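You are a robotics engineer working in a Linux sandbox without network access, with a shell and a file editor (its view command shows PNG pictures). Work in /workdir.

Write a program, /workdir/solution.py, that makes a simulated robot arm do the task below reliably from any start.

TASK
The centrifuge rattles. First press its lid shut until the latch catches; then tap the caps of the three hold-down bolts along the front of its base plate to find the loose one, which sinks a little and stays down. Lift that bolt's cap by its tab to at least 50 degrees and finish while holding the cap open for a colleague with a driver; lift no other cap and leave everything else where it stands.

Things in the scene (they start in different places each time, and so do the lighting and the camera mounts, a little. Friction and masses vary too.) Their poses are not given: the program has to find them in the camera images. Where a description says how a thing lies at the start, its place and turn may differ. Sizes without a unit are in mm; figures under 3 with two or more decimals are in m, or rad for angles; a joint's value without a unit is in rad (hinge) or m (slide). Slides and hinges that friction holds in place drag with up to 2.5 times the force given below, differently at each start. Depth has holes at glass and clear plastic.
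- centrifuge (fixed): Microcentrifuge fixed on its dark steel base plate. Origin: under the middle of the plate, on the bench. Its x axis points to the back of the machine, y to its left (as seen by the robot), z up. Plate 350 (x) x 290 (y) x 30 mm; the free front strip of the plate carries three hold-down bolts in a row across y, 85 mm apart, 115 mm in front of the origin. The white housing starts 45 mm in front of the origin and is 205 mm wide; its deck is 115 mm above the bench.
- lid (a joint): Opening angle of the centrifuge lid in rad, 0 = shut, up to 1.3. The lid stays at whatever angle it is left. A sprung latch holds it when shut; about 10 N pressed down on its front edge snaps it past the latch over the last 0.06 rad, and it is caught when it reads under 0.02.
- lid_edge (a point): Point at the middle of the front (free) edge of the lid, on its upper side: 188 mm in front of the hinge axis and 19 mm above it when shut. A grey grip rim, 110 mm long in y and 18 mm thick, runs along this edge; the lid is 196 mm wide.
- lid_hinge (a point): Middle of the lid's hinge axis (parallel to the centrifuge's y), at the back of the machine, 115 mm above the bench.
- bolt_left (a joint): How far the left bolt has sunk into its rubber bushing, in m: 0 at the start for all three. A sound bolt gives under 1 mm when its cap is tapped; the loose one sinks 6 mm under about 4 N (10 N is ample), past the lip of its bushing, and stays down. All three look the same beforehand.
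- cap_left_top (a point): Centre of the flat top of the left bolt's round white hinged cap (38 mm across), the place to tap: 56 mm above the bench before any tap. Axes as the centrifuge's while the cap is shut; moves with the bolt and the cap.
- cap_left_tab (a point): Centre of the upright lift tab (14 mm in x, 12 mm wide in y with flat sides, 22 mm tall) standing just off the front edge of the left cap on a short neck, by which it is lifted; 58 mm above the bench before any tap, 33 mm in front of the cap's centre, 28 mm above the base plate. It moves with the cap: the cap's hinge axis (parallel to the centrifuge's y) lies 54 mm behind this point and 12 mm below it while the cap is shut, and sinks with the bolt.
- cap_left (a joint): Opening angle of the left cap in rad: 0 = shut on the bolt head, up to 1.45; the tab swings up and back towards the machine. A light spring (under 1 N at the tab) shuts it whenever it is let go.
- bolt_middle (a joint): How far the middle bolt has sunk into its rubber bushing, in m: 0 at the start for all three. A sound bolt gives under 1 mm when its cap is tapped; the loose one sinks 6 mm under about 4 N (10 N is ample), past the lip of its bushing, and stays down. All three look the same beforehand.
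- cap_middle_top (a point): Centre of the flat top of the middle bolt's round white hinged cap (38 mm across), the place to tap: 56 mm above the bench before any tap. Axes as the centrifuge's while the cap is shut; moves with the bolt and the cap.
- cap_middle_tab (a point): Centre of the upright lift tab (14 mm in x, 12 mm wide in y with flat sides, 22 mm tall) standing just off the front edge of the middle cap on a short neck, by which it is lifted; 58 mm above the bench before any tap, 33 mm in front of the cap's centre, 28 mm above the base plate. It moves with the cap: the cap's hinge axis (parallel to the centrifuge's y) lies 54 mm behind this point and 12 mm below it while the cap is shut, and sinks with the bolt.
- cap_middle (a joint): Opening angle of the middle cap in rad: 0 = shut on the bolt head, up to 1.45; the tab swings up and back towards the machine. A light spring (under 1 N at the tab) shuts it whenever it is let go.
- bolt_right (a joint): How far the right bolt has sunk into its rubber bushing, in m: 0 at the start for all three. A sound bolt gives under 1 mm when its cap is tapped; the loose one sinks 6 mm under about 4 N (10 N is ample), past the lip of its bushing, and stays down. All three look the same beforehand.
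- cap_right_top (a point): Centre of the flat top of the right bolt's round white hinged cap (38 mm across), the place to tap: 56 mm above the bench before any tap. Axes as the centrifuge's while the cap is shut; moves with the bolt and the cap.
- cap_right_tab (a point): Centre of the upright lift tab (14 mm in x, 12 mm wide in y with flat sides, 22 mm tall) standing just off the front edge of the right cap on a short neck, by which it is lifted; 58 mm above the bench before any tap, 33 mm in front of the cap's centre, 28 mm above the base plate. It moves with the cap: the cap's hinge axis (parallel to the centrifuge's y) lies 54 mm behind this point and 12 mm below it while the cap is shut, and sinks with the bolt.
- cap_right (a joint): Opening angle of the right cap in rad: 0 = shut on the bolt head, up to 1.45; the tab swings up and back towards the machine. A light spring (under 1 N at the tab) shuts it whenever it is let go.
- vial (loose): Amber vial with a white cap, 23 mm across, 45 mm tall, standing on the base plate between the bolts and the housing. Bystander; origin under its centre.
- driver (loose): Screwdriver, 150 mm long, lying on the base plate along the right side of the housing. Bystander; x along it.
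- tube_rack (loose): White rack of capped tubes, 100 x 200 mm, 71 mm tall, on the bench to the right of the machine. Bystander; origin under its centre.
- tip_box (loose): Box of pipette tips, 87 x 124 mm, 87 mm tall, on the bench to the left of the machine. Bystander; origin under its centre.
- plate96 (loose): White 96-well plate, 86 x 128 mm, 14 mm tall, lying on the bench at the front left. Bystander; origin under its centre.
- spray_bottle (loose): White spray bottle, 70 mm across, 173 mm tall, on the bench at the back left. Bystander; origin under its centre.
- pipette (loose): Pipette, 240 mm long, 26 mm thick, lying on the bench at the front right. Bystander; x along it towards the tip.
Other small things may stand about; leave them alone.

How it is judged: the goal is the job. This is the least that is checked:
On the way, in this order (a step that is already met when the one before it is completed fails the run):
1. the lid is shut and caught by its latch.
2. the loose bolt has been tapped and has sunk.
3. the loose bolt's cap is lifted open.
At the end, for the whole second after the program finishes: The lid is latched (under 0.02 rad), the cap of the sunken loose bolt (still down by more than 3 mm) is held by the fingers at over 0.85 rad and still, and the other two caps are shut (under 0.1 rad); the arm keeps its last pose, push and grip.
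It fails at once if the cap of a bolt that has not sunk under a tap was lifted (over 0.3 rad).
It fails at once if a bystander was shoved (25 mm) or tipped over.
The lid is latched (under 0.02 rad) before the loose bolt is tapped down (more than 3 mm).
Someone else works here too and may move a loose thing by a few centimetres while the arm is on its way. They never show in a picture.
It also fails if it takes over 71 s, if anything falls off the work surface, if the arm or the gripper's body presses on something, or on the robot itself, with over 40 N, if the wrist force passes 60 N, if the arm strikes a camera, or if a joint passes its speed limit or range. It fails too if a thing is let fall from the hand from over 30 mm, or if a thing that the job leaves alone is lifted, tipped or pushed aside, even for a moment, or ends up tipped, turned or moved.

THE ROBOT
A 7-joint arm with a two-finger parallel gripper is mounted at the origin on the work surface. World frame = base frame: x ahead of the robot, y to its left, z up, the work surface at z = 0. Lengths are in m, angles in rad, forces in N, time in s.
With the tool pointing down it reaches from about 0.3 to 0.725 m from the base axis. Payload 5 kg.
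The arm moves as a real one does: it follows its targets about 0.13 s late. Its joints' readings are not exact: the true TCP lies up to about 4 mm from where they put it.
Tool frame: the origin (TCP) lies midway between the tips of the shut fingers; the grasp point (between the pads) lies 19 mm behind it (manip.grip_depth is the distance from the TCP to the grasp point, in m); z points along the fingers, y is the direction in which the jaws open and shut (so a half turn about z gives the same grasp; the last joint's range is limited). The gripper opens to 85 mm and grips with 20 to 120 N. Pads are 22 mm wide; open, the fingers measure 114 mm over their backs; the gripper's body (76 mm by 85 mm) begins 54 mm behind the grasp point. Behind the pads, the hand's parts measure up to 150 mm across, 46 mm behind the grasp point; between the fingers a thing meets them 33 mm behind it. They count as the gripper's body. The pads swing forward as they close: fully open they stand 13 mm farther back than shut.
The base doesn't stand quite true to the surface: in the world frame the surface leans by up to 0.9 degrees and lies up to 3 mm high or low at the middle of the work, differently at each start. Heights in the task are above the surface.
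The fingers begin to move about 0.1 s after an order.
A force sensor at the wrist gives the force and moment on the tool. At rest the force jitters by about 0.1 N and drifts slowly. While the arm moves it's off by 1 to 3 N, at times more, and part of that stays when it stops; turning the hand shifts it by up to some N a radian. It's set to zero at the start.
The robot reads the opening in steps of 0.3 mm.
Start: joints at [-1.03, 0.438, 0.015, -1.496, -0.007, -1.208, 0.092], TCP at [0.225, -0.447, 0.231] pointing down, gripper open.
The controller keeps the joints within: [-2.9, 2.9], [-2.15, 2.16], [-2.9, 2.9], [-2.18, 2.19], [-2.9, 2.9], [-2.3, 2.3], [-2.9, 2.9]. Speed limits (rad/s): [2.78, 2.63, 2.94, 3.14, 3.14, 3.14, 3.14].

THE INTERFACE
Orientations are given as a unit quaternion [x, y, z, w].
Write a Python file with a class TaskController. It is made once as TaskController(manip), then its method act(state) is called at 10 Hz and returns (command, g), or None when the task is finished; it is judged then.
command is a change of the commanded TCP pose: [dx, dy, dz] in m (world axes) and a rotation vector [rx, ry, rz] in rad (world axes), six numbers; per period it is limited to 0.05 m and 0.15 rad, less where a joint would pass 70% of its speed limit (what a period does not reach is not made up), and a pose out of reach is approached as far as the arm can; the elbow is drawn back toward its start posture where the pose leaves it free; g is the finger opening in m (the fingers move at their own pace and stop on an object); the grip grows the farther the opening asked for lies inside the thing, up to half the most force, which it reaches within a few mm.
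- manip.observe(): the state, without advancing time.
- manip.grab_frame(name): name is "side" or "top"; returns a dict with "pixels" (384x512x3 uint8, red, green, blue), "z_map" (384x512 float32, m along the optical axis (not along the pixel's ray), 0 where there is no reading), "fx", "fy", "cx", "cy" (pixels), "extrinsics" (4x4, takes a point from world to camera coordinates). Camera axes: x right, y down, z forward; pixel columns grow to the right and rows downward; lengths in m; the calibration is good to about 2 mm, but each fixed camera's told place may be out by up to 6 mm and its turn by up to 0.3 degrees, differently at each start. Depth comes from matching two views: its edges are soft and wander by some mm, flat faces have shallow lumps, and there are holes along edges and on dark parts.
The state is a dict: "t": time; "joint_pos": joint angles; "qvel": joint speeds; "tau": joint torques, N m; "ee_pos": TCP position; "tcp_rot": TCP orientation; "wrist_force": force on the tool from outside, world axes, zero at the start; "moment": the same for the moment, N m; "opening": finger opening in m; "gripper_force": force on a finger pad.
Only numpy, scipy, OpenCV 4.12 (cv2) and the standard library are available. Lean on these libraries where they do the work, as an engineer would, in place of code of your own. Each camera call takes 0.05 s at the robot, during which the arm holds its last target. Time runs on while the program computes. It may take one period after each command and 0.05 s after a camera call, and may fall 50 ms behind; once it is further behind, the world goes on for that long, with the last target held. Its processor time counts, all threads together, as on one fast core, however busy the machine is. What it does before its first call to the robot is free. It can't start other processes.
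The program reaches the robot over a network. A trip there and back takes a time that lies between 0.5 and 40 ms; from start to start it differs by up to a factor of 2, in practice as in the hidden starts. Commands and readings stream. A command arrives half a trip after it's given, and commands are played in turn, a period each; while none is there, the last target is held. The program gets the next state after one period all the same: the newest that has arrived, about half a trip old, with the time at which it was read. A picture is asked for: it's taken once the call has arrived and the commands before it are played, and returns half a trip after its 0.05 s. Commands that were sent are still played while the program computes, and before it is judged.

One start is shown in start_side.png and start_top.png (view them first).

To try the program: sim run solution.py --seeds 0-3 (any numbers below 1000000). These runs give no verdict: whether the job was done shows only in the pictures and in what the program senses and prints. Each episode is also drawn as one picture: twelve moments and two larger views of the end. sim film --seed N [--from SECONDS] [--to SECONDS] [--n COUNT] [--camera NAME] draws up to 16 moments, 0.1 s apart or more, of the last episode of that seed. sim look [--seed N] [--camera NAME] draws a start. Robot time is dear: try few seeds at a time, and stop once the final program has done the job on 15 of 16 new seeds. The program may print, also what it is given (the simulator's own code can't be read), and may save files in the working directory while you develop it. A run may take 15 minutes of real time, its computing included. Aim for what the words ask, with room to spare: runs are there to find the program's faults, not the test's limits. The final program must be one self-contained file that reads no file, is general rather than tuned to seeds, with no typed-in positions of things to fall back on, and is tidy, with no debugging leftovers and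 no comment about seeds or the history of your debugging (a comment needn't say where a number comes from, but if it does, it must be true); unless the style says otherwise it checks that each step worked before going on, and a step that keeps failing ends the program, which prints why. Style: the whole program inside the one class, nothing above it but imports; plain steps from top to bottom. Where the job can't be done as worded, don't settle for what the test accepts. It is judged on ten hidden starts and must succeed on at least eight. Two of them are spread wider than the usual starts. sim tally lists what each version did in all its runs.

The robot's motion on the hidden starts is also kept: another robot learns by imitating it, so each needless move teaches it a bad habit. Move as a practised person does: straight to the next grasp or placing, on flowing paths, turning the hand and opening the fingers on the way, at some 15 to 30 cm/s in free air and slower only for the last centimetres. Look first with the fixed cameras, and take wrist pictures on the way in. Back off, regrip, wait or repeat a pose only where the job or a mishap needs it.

View /workdir/start_side.png

View /workdir/start_top.png

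```bash
cd /workdir; ls -la; sim --help; sim run --help; sim look --help; sim film --help; python3 -c "import matplotlib; print('mpl')"; nproc
```

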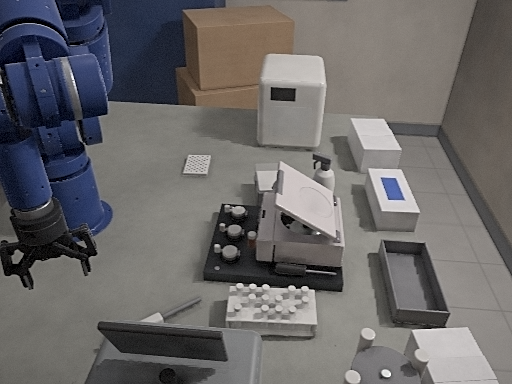

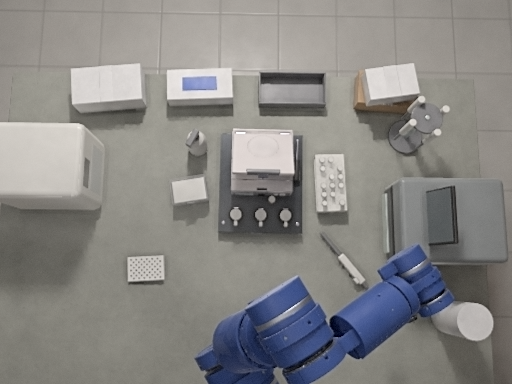

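```text
total 528
drwxr-xr-x  3 agent agent   4096 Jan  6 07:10 .
drwxr-xr-x 23 root  root    4096 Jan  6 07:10 ..
drwxr-xr-x  2 agent agent   4096 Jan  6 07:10 pics
-rw-r--r--  1 agent agent 285138 Jan  1  1970 start_side.png
-rw-r--r--  1 agent agent 238439 Jan  1  1970 start_top.png
usage: sim [-h] {run,look,film,tally} ...

positional arguments:
  {run,look,film,tally}

options:
  -h, --help            show this help message and exit
usage: sim run [-h] [--seeds SEEDS] [--film] program

positional arguments:
  program

options:
  -h, --help     show this help message and exit
  --seeds SEEDS
  --film
usage: sim look [-h] [--seed SEED] [--camera CAMERA]

options:
  -h, --help       show this help message and exit
  --seed SEED
  --camera CAMERA
usage: sim film [-h] [--seed SEED] [--from START] [--to STOP] [--n N]
                [--camera CAMERA]

options:
  -h, --help       show this help message and exit
  --seed SEED
  --from START
  --to STOP
  --n N
  --camera CAMERA
4
Traceback (most recent call last):
  File "<string>", line 1, in <module>
    import matplotlib; print('mpl')
    ^^^^^^^^^^^^^^^^^
ModuleNotFoundError: No module named 'matplotlib'
```

```bash
cd /workdir; mkdir -p data; cat > grab.py <<'E'
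import numpy as np, pickle, os, time
class TaskController:
    def __init__(s, manip):
        s.m=manip
    def act(s, st):
        fr={n:[s.m.grab_frame(n) for _ in range(2)] for n in ("top","side")}
        k=int(abs(fr['top'][0]['extrinsics'][0,3])*1e6)
        pickle.dump((st,fr),open(f'/workdir/data/f_{int(time.time()*1000)}_{k}.pkl','wb'))
        print(k,st,s.m.grip_depth,[a for a in dir(s.m) if a[0]!='_'])
        for n in fr: print({k:v for k,v in fr[n][0].items() if k not in('pixels','z_map')})
        return None
E
sim run grab.py --seeds 0-7 | tail -60; ls data pics
```

```text
           [ 0.17748478,  0.00780457, -0.9840926 ,  1.75561749],
           [ 0.        ,  0.        ,  0.        ,  1.        ]])}
    {'fx': 435.0202302708198, 'fy': 435.0202302708198, 'cx': 259.1395448137263, 'cy': 188.5315458411063, 'extrinsics': array([[ 0.99259938,  0.12117904, -0.00788123, -0.51729267],
           [ 0.05976619, -0.54398981, -0.83696063,  0.11018021],
           [-0.1057094 ,  0.83029557, -0.54720635,  1.33666532],
           [ 0.        ,  0.        ,  0.        ,  1.        ]])}
seed 5: ran (1.56 s)
  peaks (forces smoothed over 0.04 s; joint_speed as a share of its limit): {'wrist_N': 0.03, 'joint_speed': 0.0}
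  printed:
    11479 {'t': 0.0, 'joint_pos': array([-1.02969062,  0.43812776,  0.01508499, -1.49681705, -0.00671317,
           -1.20800304,  0.0916967 ]), 'qvel': array([-3.51343961e-04, -7.25108010e-04,  1.80788569e-04,  6.94215781e-05,
            3.03428074e-04, -1.30041974e-03, -4.14319118e-04]), 'tau': array([-5.28005204e-01, -5.16081710e+01, -3.47802638e+00,  2.61262003e+01,
           -1.15056830e+00,  4.55413386e-03,  6.96741462e-02]), 'ee_pos': array([ 0.22444172, -0.44636875,  0.23077807]), 'tcp_rot': array([ 8.51248245e-01, -5.24762801e-01, -5.55601753e-04, -3.46705543e-04]), 'wrist_force': array([0., 0., 0.]), 'moment': array([-0.0005555 ,  0.00148691,  0.00238353]), 'gripper_force': 0.0, 'opening': 0.085255} 0.0187 ['IKError', 'grab_frame', 'grip_depth', 'observe']
    {'fx': 523.7573171011985, 'fy': 523.7573171011985, 'cx': 250.7262166320626, 'cy': 184.79923844782266, 'extrinsics': array([[-1.60405373e-02, -9.99868769e-01, -2.26860699e-03,
            -1.14792093e-02],
           [-9.84101846e-01,  1.61888857e-02, -1.76865702e-01,
             5.63135363e-01],
           [ 1.76879218e-01, -6.04480567e-04, -9.84232380e-01,
             1.73864709e+00],
           [ 0.00000000e+00,  0.00000000e+00,  0.00000000e+00,
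             1.00000000e+00]])}
    {'fx': 435.0202302708198, 'fy': 435.0202302708198, 'cx': 259.1395448137263, 'cy': 188.5315458411063, 'extrinsics': array([[ 0.99810817,  0.05791967, -0.02062515, -0.53456033],
           [ 0.01303874, -0.52723966, -0.84961658,  0.15091305],
           [-0.06008391,  0.84774032, -0.52699741,  1.28148413],
           [ 0.        ,  0.        ,  0.        ,  1.        ]])}
seed 6: ran (1.57 s)
  peaks (forces smoothed over 0.04 s; joint_speed as a share of its limit): {'wrist_N': 0.02, 'joint_speed': 0.0}
  printed:
    33462 {'t': 0.0, 'joint_pos': array([-1.02970643,  0.43812988,  0.01507797, -1.49681399, -0.0067198 ,
           -1.20799798,  0.09169983]), 'qvel': array([ 6.22276956e-05, -3.24815096e-04, -3.19403887e-05, -9.84772498e-05,
           -3.55315049e-05,  8.94468232e-06,  1.38902849e-04]), 'tau': array([ 3.04304221e-01, -7.02001883e+01, -3.19585396e+00,  2.61599364e+01,
           -1.12955650e+00,  3.40344339e-02,  1.08463617e-02]), 'ee_pos': array([ 0.22443104, -0.44637724,  0.23077877]), 'tcp_rot': array([ 8.51242219e-01, -5.24772579e-01, -5.54969801e-04, -3.41287057e-04]), 'wrist_force': array([0., 0., 0.]), 'moment': array([0.0028918 , 0.00105236, 0.00134124]), 'gripper_force': 0.0, 'opening': 0.085255} 0.0187 ['IKError', 'grab_frame', 'grip_depth', 'observe']
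    {'fx': 523.7573171011985, 'fy': 523.7573171011985, 'cx': 250.7262166320626, 'cy': 184.79923844782266, 'extrinsics': array([[ 1.26405912e-02, -9.99918892e-01,  1.55749057e-03,
            -3.34620836e-02],
           [-9.87233146e-01, -1.27275297e-02, -1.58772556e-01,
             5.77296139e-01],
           [ 1.58779501e-01,  4.69372655e-04, -9.87313957e-01,
             1.74960238e+00],
           [ 0.00000000e+00,  0.00000000e+00,  0.00000000e+00,
             1.00000000e+00]])}
    {'fx': 435.0202302708198, 'fy': 435.0202302708198, 'cx': 259.1395448137263, 'cy': 188.5315458411063, 'extrinsics': array([[ 0.99390281,  0.10903613,  0.01638071, -0.5370196 ],
           [ 0.07165757, -0.52585494, -0.84755046,  0.1166862 ],
           [-0.08379975,  0.84355658, -0.53046196,  1.30162476],
           [ 0.        ,  0.        ,  0.        ,  1.        ]])}
seed 7: ran (1.55 s)
  peaks (forces smoothed over 0.04 s; joint_speed as a share of its limit): {'wrist_N': 0.03, 'joint_speed': 0.0}
  printed:
    13323 {'t': 0.0, 'joint_pos': array([-1.02968852,  0.43813268,  0.0150886 , -1.49681623, -0.00671249,
           -1.20800148,  0.0916999 ]), 'qvel': array([ 2.47001108e-05,  5.56413203e-05,  4.46228488e-04,  4.48406926e-04,
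            1.23745028e-04, -9.16311996e-04, -3.99141777e-04]), 'tau': array([-6.85964334e-01, -7.03573182e+01, -3.72446987e+00,  1.90058826e+01,
           -1.16009105e+00, -5.65428670e-02,  5.20851052e-02]), 'ee_pos': array([ 0.22444485, -0.446368  ,  0.23077563]), 'tcp_rot': array([ 8.51248751e-01, -5.24761977e-01, -5.56231766e-04, -3.48264390e-04]), 'wrist_force': array([0., 0., 0.]), 'moment': array([-0.00352995,  0.00236395,  0.0064041 ]), 'gripper_force': 0.0, 'opening': 0.085255} 0.0187 ['IKError', 'grab_frame', 'grip_depth', 'observe']
    {'fx': 523.7573171011985, 'fy': 523.7573171011985, 'cx': 250.7262166320626, 'cy': 184.79923844782266, 'extrinsics': array([[ 0.02951269, -0.99940107, -0.01806916, -0.01332338],
           [-0.98004813, -0.02537702, -0.19713362,  0.57026734],
           [ 0.19655701,  0.02352659, -0.9802101 ,  1.72544708],
           [ 0.        ,  0.        ,  0.        ,  1.        ]])}
    {'fx': 435.0202302708198, 'fy': 435.0202302708198, 'cx': 259.1395448137263, 'cy': 188.5315458411063, 'extrinsics': array([[ 0.99785198,  0.06321078, -0.0171996 , -0.52408809],
           [ 0.01972675, -0.54030808, -0.84123601,  0.12281679],
           [-0.06246827,  0.83908973, -0.54039443,  1.29910646],
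           [ 0.        ,  0.        ,  0.        ,  1.        ]])}
8 run
data:
f_1799219501732_9753.pkl
f_1799219505211_7288.pkl
f_1799219505690_17808.pkl
f_1799219505865_31086.pkl
f_1799219513203_8651.pkl
f_1799219520503_13323.pkl
f_1799219523377_33462.pkl
f_1799219525785_11479.pkl

pics:
```

```bash
cd /workdir; cat > view.py <<'E'
import pickle,glob,numpy as np,cv2
def cloud(f):
    z=f['z_map'];v,u=np.mgrid[:384,:512]
    P=np.stack([(u-f['cx'])/f['fx']*z,(v-f['cy'])/f['fy']*z,z],-1)
    E=f['extrinsics'];return (P-E[:3,3])@E[:3,:3], z>0
def proj(f,p):
    E=f['extrinsics'];c=np.asarray(p)@E[:3,:3].T+E[:3,3]
    return np.stack([c[...,0]/c[...,2]*f['fx']+f['cx'],c[...,1]/c[...,2]*f['fy']+f['cy']],-1)
if __name__=='__main__':
  fs=sorted(glob.glob('data/f_*.pkl'))
  for n in('top','side'):
    rows=[]
    for p in fs:
        st,fr=pickle.load(open(p,'rb'));f=fr[n][0]
        P,ok=cloud(f);u,v=proj(f,[.6,0,.06]).astype(int)
        h=cv2.applyColorMap(np.clip((P[...,2]+.02)/.25*255,0,255).astype(np.uint8),cv2.COLORMAP_TURBO);h[~ok]=0
        im=f['pixels'][...,::-1]
        rows.append(np.vstack([cv2.resize(a[v-80:v+80,u-80:u+80],None,fx=3,fy=3,interpolation=cv2.INTER_CUBIC) for a in (im,h)]))
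    cv2.imwrite(f'v_{n}0.png',np.hstack(rows[:4]));cv2.imwrite(f'v_{n}1.png',np.hstack(rows[4:8]))
E
python3 view.py
```

View /workdir/v_top0.png

View /workdir/v_side0.png

View /workdir/v_top1.png

View /workdir/v_side1.png

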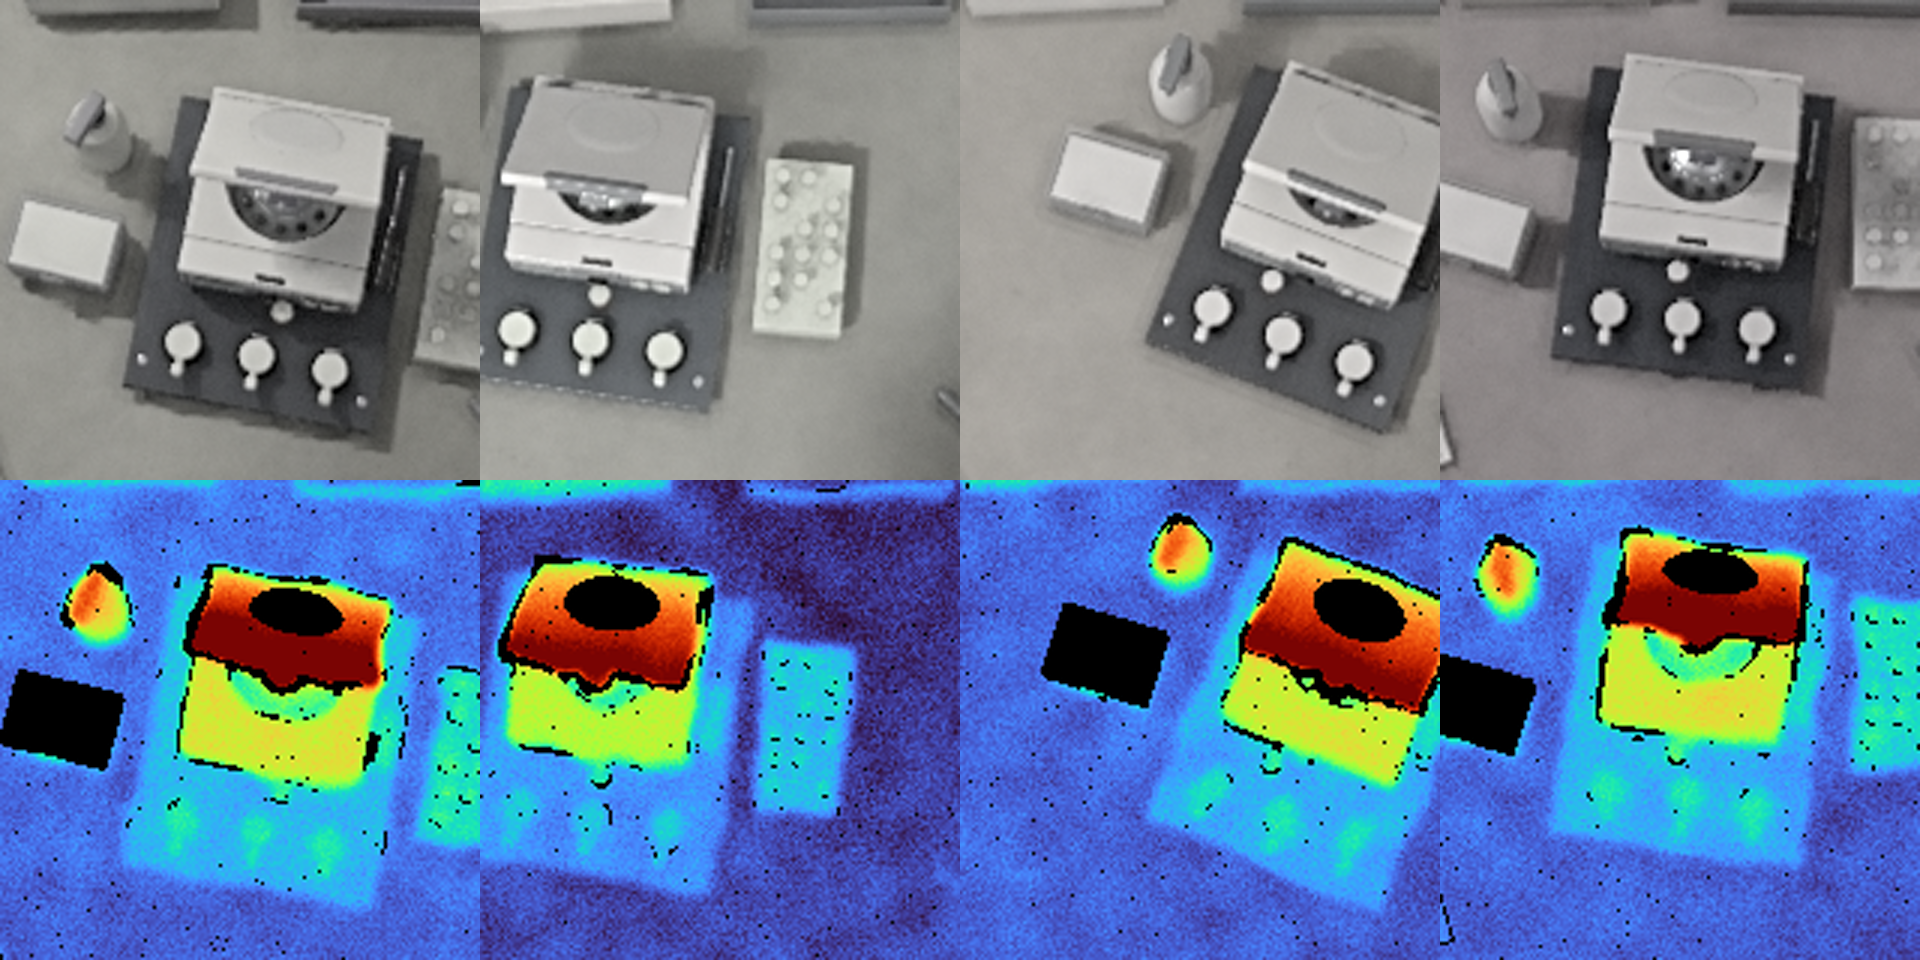

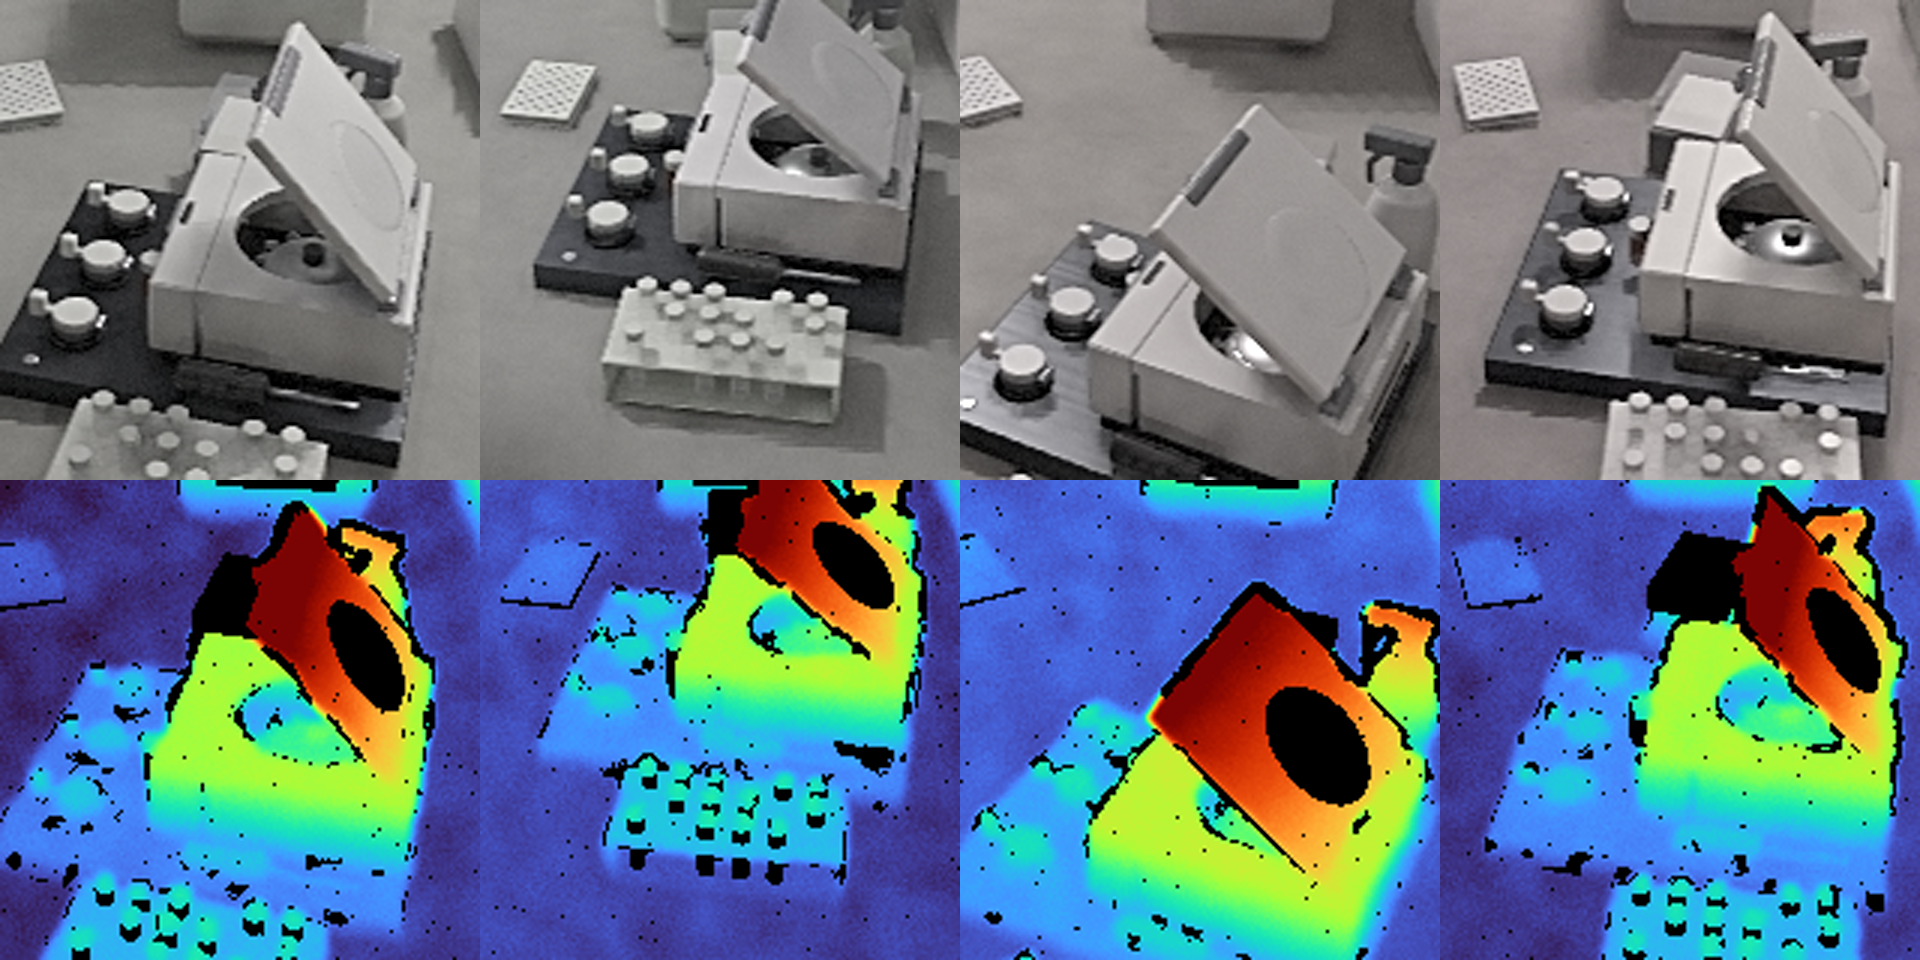

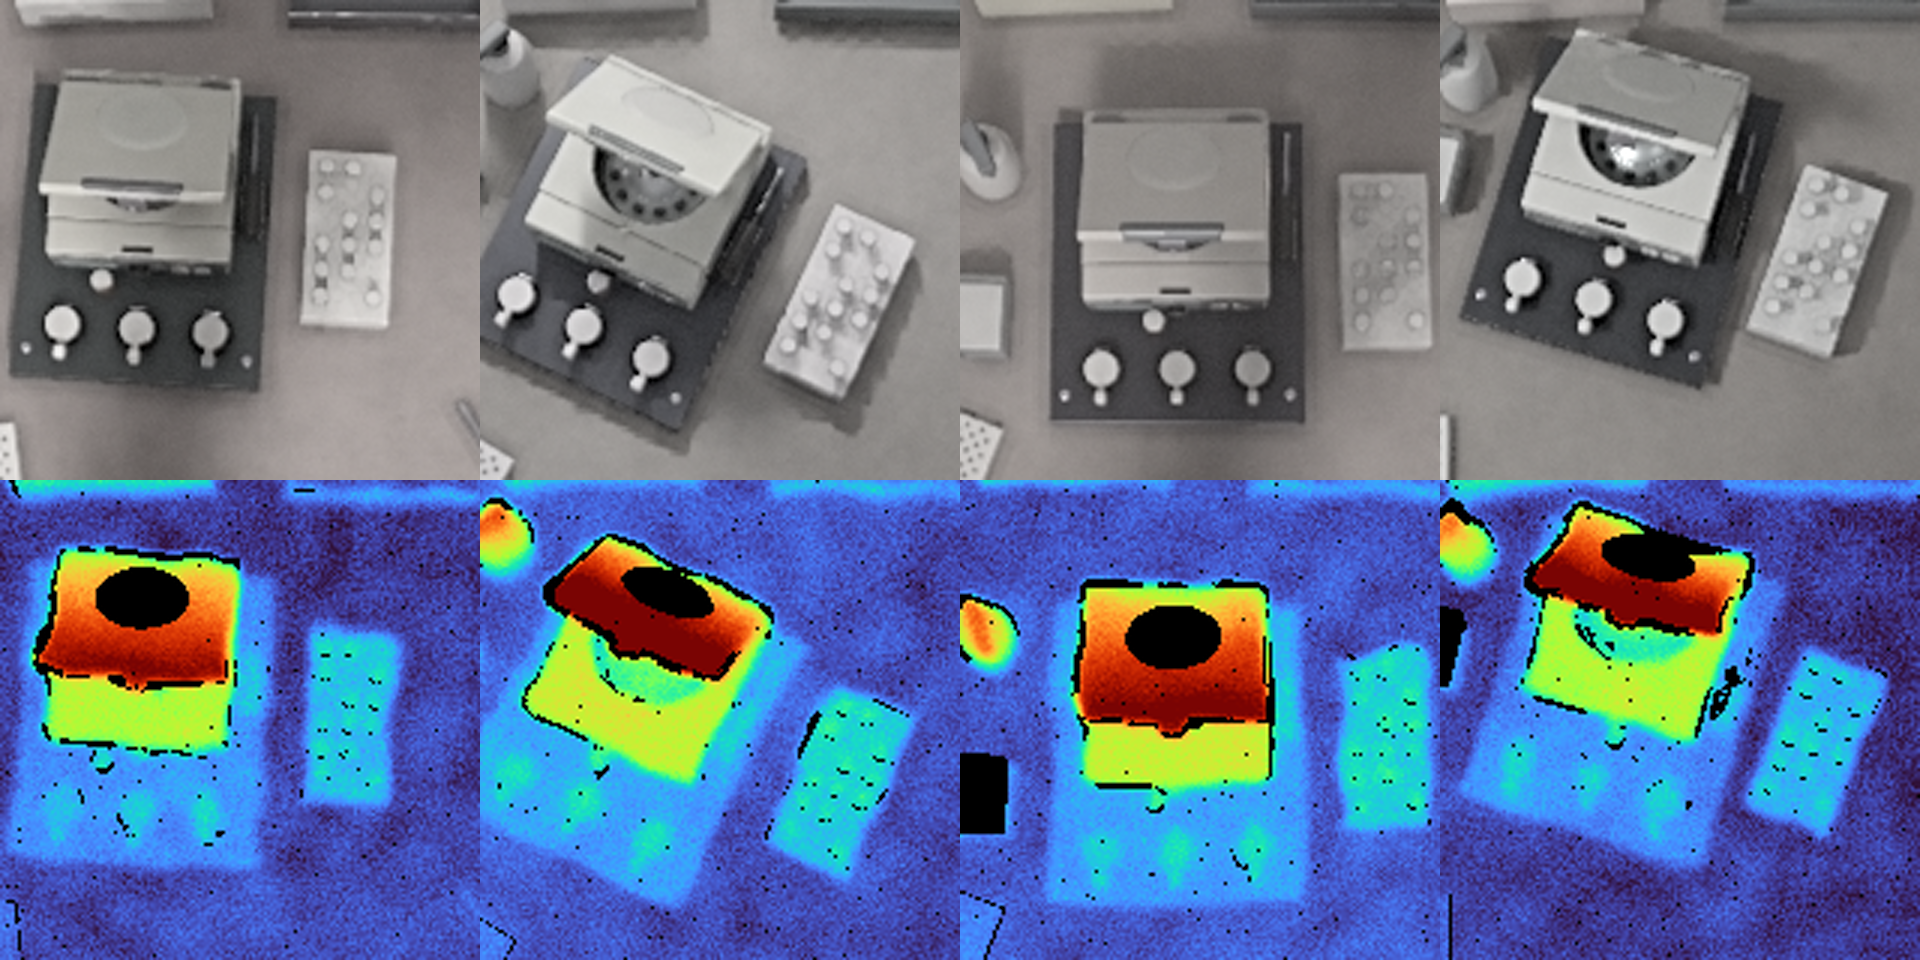

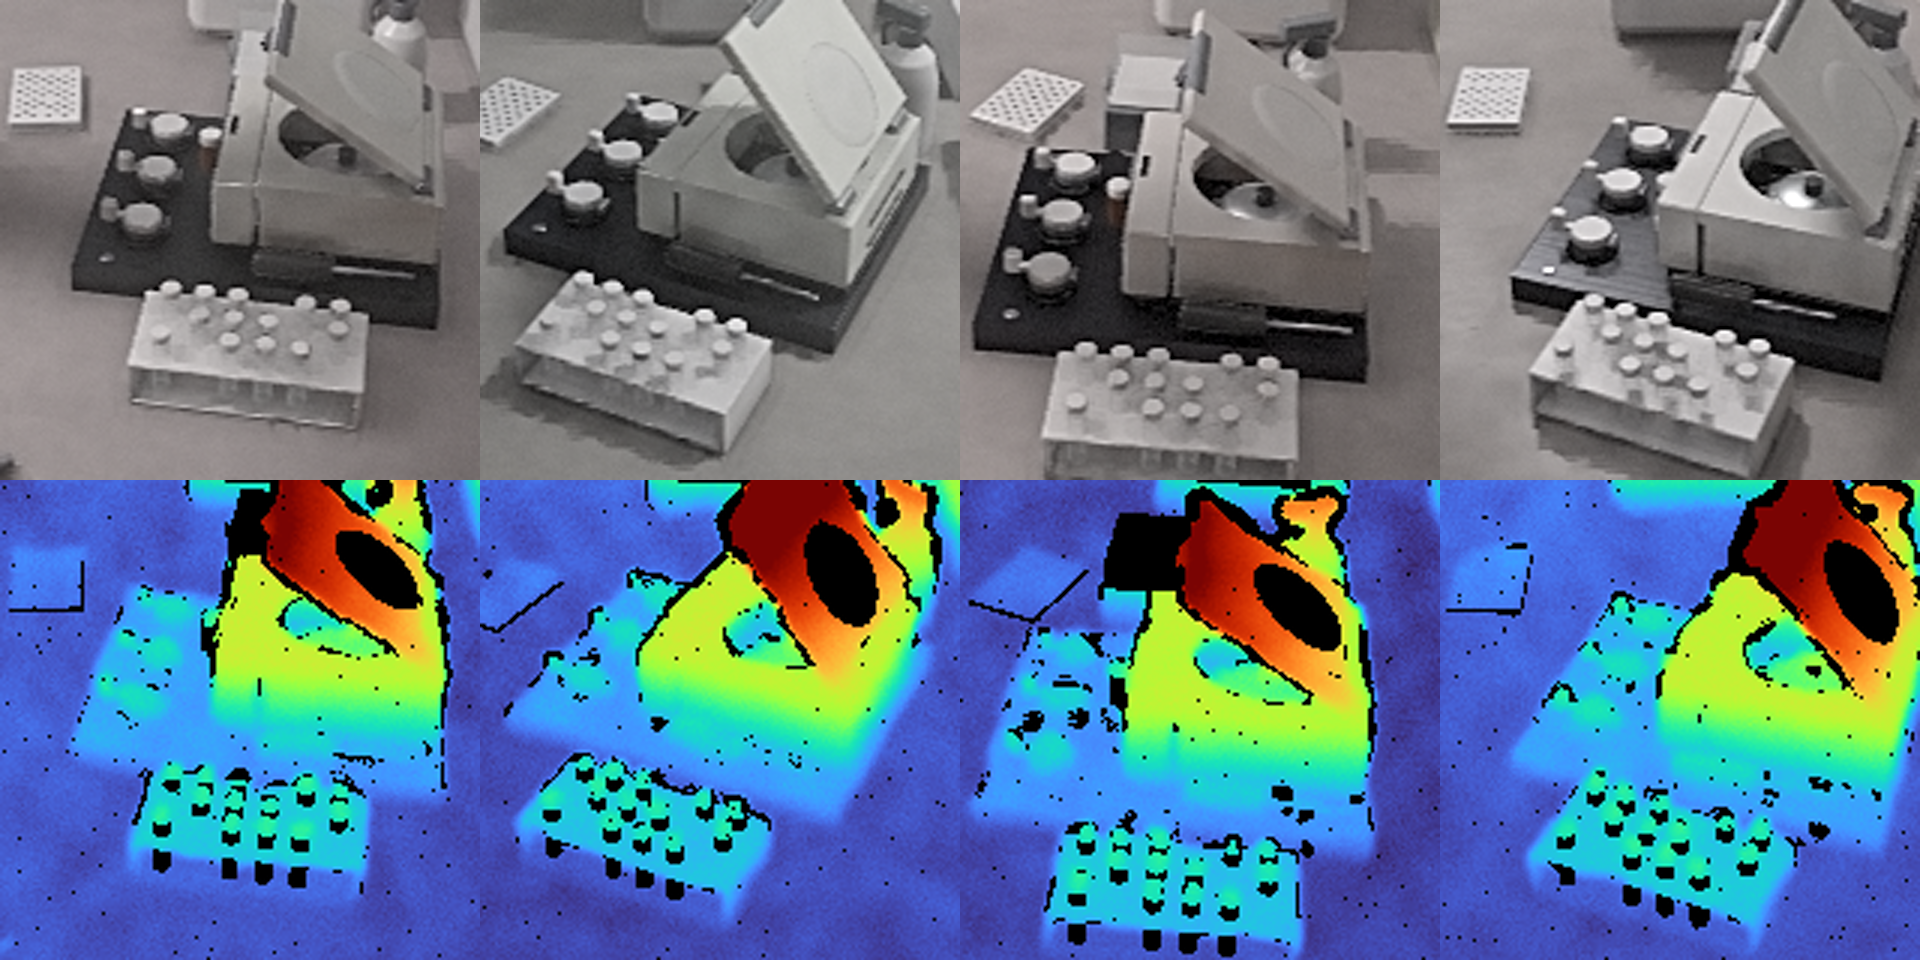

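```bash
cd /workdir; cat > per.py <<'E'
import pickle,glob,numpy as np,cv2,time
from view import *
def rect(f,z,x0,y0,nx,ny,res):
    X,Y=np.meshgrid(x0+np.arange(nx)*res,y0+np.arange(ny)*res)
    uv=proj(f,np.stack([X,Y,np.full_like(X,z)],-1)).astype(np.float32)
    return cv2.remap(cv2.cvtColor(f['pixels'],cv2.COLOR_RGB2GRAY).astype(np.float32),uv[...,0],uv[...,1],cv2.INTER_LINEAR)
def coarse(f):
    res=.004;im=rect(f,.056,.15,-.5,200,250,res);n=36
    X,Y=np.meshgrid(*[np.arange(-n,n+1)*res]*2);best=(-1,)
    for yaw in np.radians(np.arange(-60,61,4)):
        x=X*np.cos(yaw)+Y*np.sin(yaw);y=-X*np.sin(yaw)+Y*np.cos(yaw)
        dy=y-np.clip(np.round(y/.085),-1,1)*.085
        T=((np.hypot(x,dy)<.019)|((abs(dy)<.006)&(x<0)&(x>-.04))).astype(np.float32)
        M=((abs(y)<.125)&(x>-.05)&(x<.035)).astype(np.float32)
        T=(T-T[M>0].mean())*M;T/=np.linalg.norm(T)
        c=lambda a,b:cv2.matchTemplate(a,b,cv2.TM_CCORR)
        s=c(im,T)/np.sqrt(np.maximum(c(im*im,M)-c(im,M)**2/M.sum(),M.sum()*25))
        _,v,_,l=cv2.minMaxLoc(s)
        if v>best[0]:best=(v,.15+(l[0]+n)*res,-.5+(l[1]+n)*res,yaw)
    return best
if __name__=='__main__':
  out=[];cr=[]
  for p in sorted(glob.glob('data/f_*.pkl')):
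    st,fr=pickle.load(open(p,'rb'));t=time.time();b=coarse(fr['top'][0]);print(np.round(b,3),round(time.time()-t,2),np.round(coarse(fr['side'][0]),3))
    R=np.array([[np.cos(b[3]),-np.sin(b[3]),0],[np.sin(b[3]),np.cos(b[3]),0],[0,0,1]]);o=np.array([b[1],b[2],0])+R[:,0]*.115
    im=np.zeros((400,480,3),np.uint8)
    for x in range(-200,280,20):im[:,x+200]=50 if x%100 else 110
    for z in range(0,380,20):im[379-z]=50 if z%100 else 110
    for n,c in(('top',(0,255,0)),('side',(0,128,255))):
        P,ok=cloud(fr[n][0]);Q=(P[ok]-o)@R;Q=Q[(abs(Q[:,1])<.08)&(Q[:,0]>-.2)&(Q[:,0]<.27)&(Q[:,2]<.37)&(Q[:,2]>-.019)]*1000
        im[(379-Q[:,2]).astype(int),(Q[:,0]+200).astype(int)]=c
    out.append(im)
    f=fr['side'][0];u,v=proj(f,[b[1],b[2],.05]).astype(int);cr.append(cv2.resize(f['pixels'][v-35:v+35,u-30:u+30,::-1],None,fx=8,fy=8,interpolation=cv2.INTER_CUBIC))
  cv2.imwrite('a.png',np.vstack([np.hstack(out[:4]),np.hstack(out[4:8])]))
  cv2.imwrite('b.png',np.vstack([np.hstack(cr[:4]),np.hstack(cr[4:8])]))
E
python3 per.py
```

View /workdir/a.png

View /workdir/b.png

```text
[ 0.899  0.47  -0.016 -0.14 ] 0.08 [ 0.69   0.474 -0.024 -0.14 ]
[ 0.884  0.494  0.152 -0.14 ] 0.06 [ 0.685  0.502  0.132 -0.14 ]
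[ 0.867  0.498 -0.092 -0.419] 0.06 [ 0.503  0.49  -0.092 -0.349]
[ 0.881  0.514  0.    -0.14 ] 0.06 [ 0.639  0.51   0.    -0.14 ]
[ 0.864  0.502  0.12  -0.07 ] 0.07 [ 0.644  0.502  0.12  -0.07 ]
[ 0.864  0.502  0.156 -0.419] 0.06 [ 0.631  0.494  0.16  -0.419]
[0.846 0.458 0.024 0.   ] 0.07 [0.683 0.462 0.036 0.   ]
[ 0.889  0.538  0.104 -0.279] 0.07 [ 0.659  0.538  0.108 -0.279]
```

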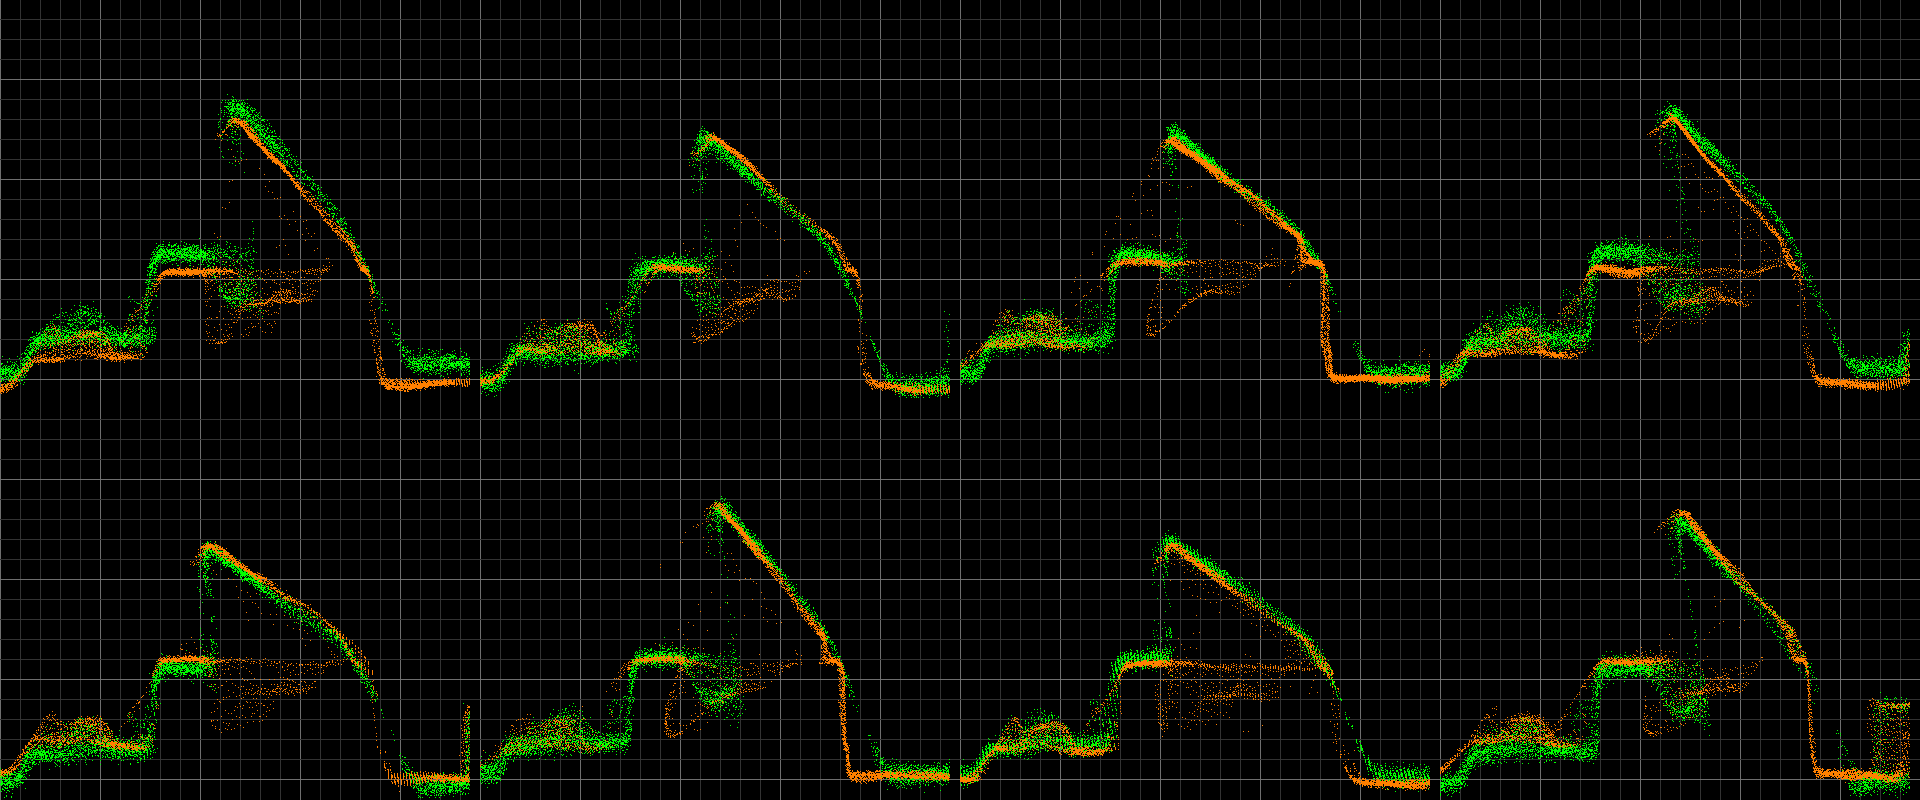

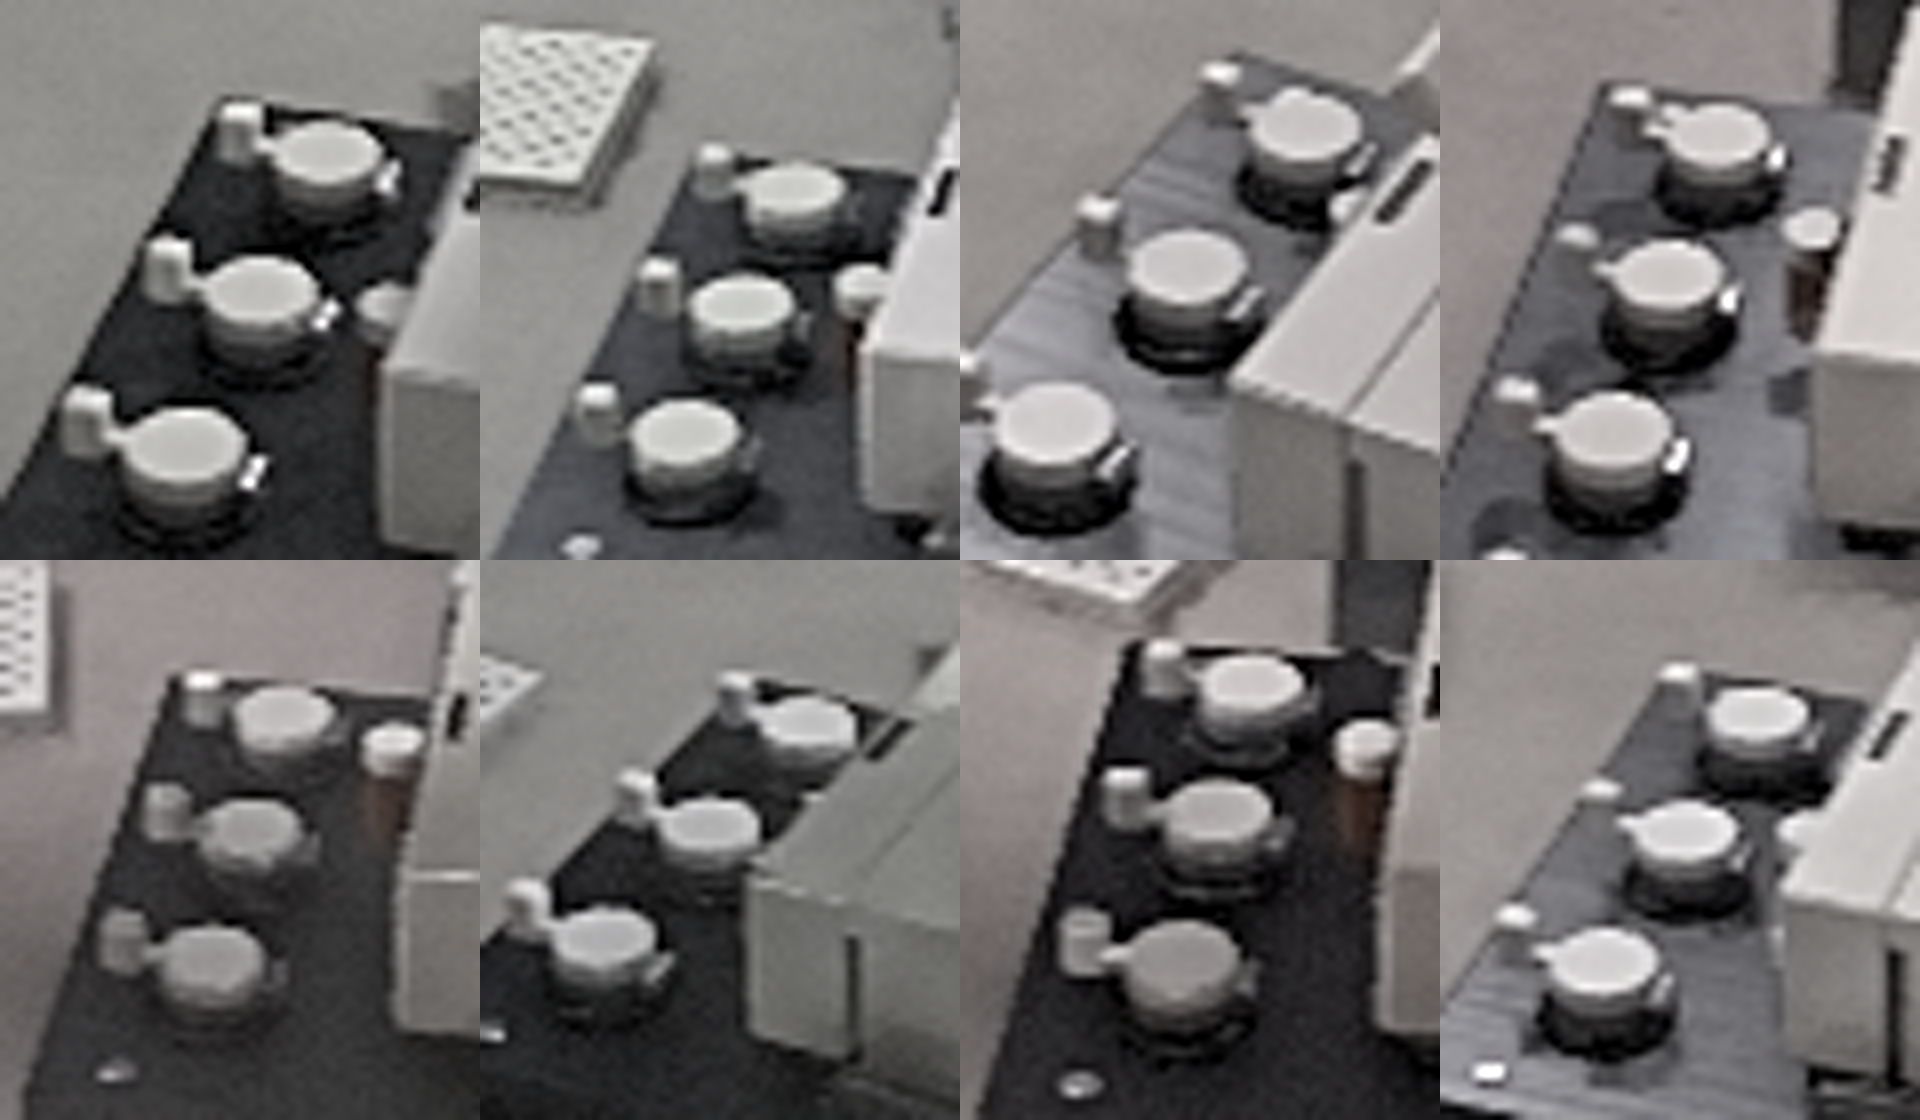

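```bash
cd /workdir; cat > per2.py <<'E'
from per import *
from scipy.optimize import least_squares
out=[]
for p in sorted(glob.glob('data/f_*.pkl')):
    st,fr=pickle.load(open(p,'rb'))
    for n in('top','side'):
        b=coarse(fr[n][0])
        R=np.array([[np.cos(b[3]),-np.sin(b[3]),0],[np.sin(b[3]),np.cos(b[3]),0],[0,0,1]]);o=np.array([b[1],b[2],0])+R[:,0]*.115
        P,ok=cloud(fr[n][0]);Q=(P[ok]-o)@R;Q=Q[(abs(Q[:,1])<.08)&(Q[:,0]>-.035)&(Q[:,0]<.16)]
        deck=np.median(Q[(Q[:,0]<-.01)&(abs(Q[:,2]-.115)<.025),2]);Q[:,2]-=deck
        L=Q[(Q[:,2]>.05)]
        r=least_squares(lambda a:(L[:,0]-a[0])*np.sin(a[1])+L[:,2]*np.cos(a[1])-.019,[.145,.8],loss='cauchy',f_scale=.003).x
        s=-(L[:,0]-r[0])*np.cos(r[1])+L[:,2]*np.sin(r[1])
        print(n,round(deck,4),r.round(3),np.percentile(s,99).round(3),end=' | ')
    print()
    P,ok=cloud(fr['top'][0]);P=P[ok];H=np.zeros((150,240),np.float32)
    i=((1.0-P[:,0])/.0075).astype(int);j=((.9-P[:,1])/.0075).astype(int);k=(i>=0)&(i<150)&(j>=0)&(j<240)
    np.maximum.at(H,(i[k],j[k]),P[k,2]);im=cv2.resize(cv2.applyColorMap(np.clip(H/.5*255,0,255).astype(np.uint8),cv2.COLORMAP_TURBO),None,fx=2,fy=2,interpolation=0)
    cv2.line(im,(int((.9+.447)/.00375),int(.775/.00375)),(int((.9-o[1])/.00375),int((1-o[0]-.04)/.00375)),(255,255,255));out.append(im)
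    m=P[(P[:,0]>.33)&(P[:,0]<.6)&(P[:,1]<-.38)&(P[:,1]>-.5)];print('  machine',np.percentile(m[:,2],[50,90]).round(3))
cv2.imwrite('a.png',np.vstack([np.hstack(out[:4]),np.hstack(out[4:8])]))
E
python3 per2.py
```

View /workdir/a.png

```text
top 0.1255 [0.154 0.794] 0.196 | side 0.1067 [0.147 0.825] 0.193 | 
  machine [0.013 0.194]
top 0.1128 [0.148 0.7  ] 0.183 | side 0.1111 [0.145 0.718] 0.183 | 
  machine [0.004 0.201]
top 0.1239 [0.135 0.679] 0.177 | side 0.1172 [0.154 0.626] 0.185 | 
  machine [0.028 0.201]
top 0.1272 [0.149 0.772] 0.188 | side 0.1091 [0.145 0.844] 0.189 | 
  machine [0.009 0.195]
top 0.1113 [0.143 0.617] 0.183 | side 0.1198 [0.149 0.577] 0.185 | 
  machine [0.003 0.186]
top 0.1212 [0.15  0.843] 0.19 | side 0.1192 [0.15  0.886] 0.187 | 
  machine [0.002 0.176]
top 0.1188 [0.157 0.578] 0.195 | side 0.115 [0.139 0.627] 0.179 | 
  machine [0.011 0.195]
top 0.1108 [0.157 0.798] 0.192 | side 0.1171 [0.149 0.849] 0.187 | 
  machine [-0.006  0.181]
```

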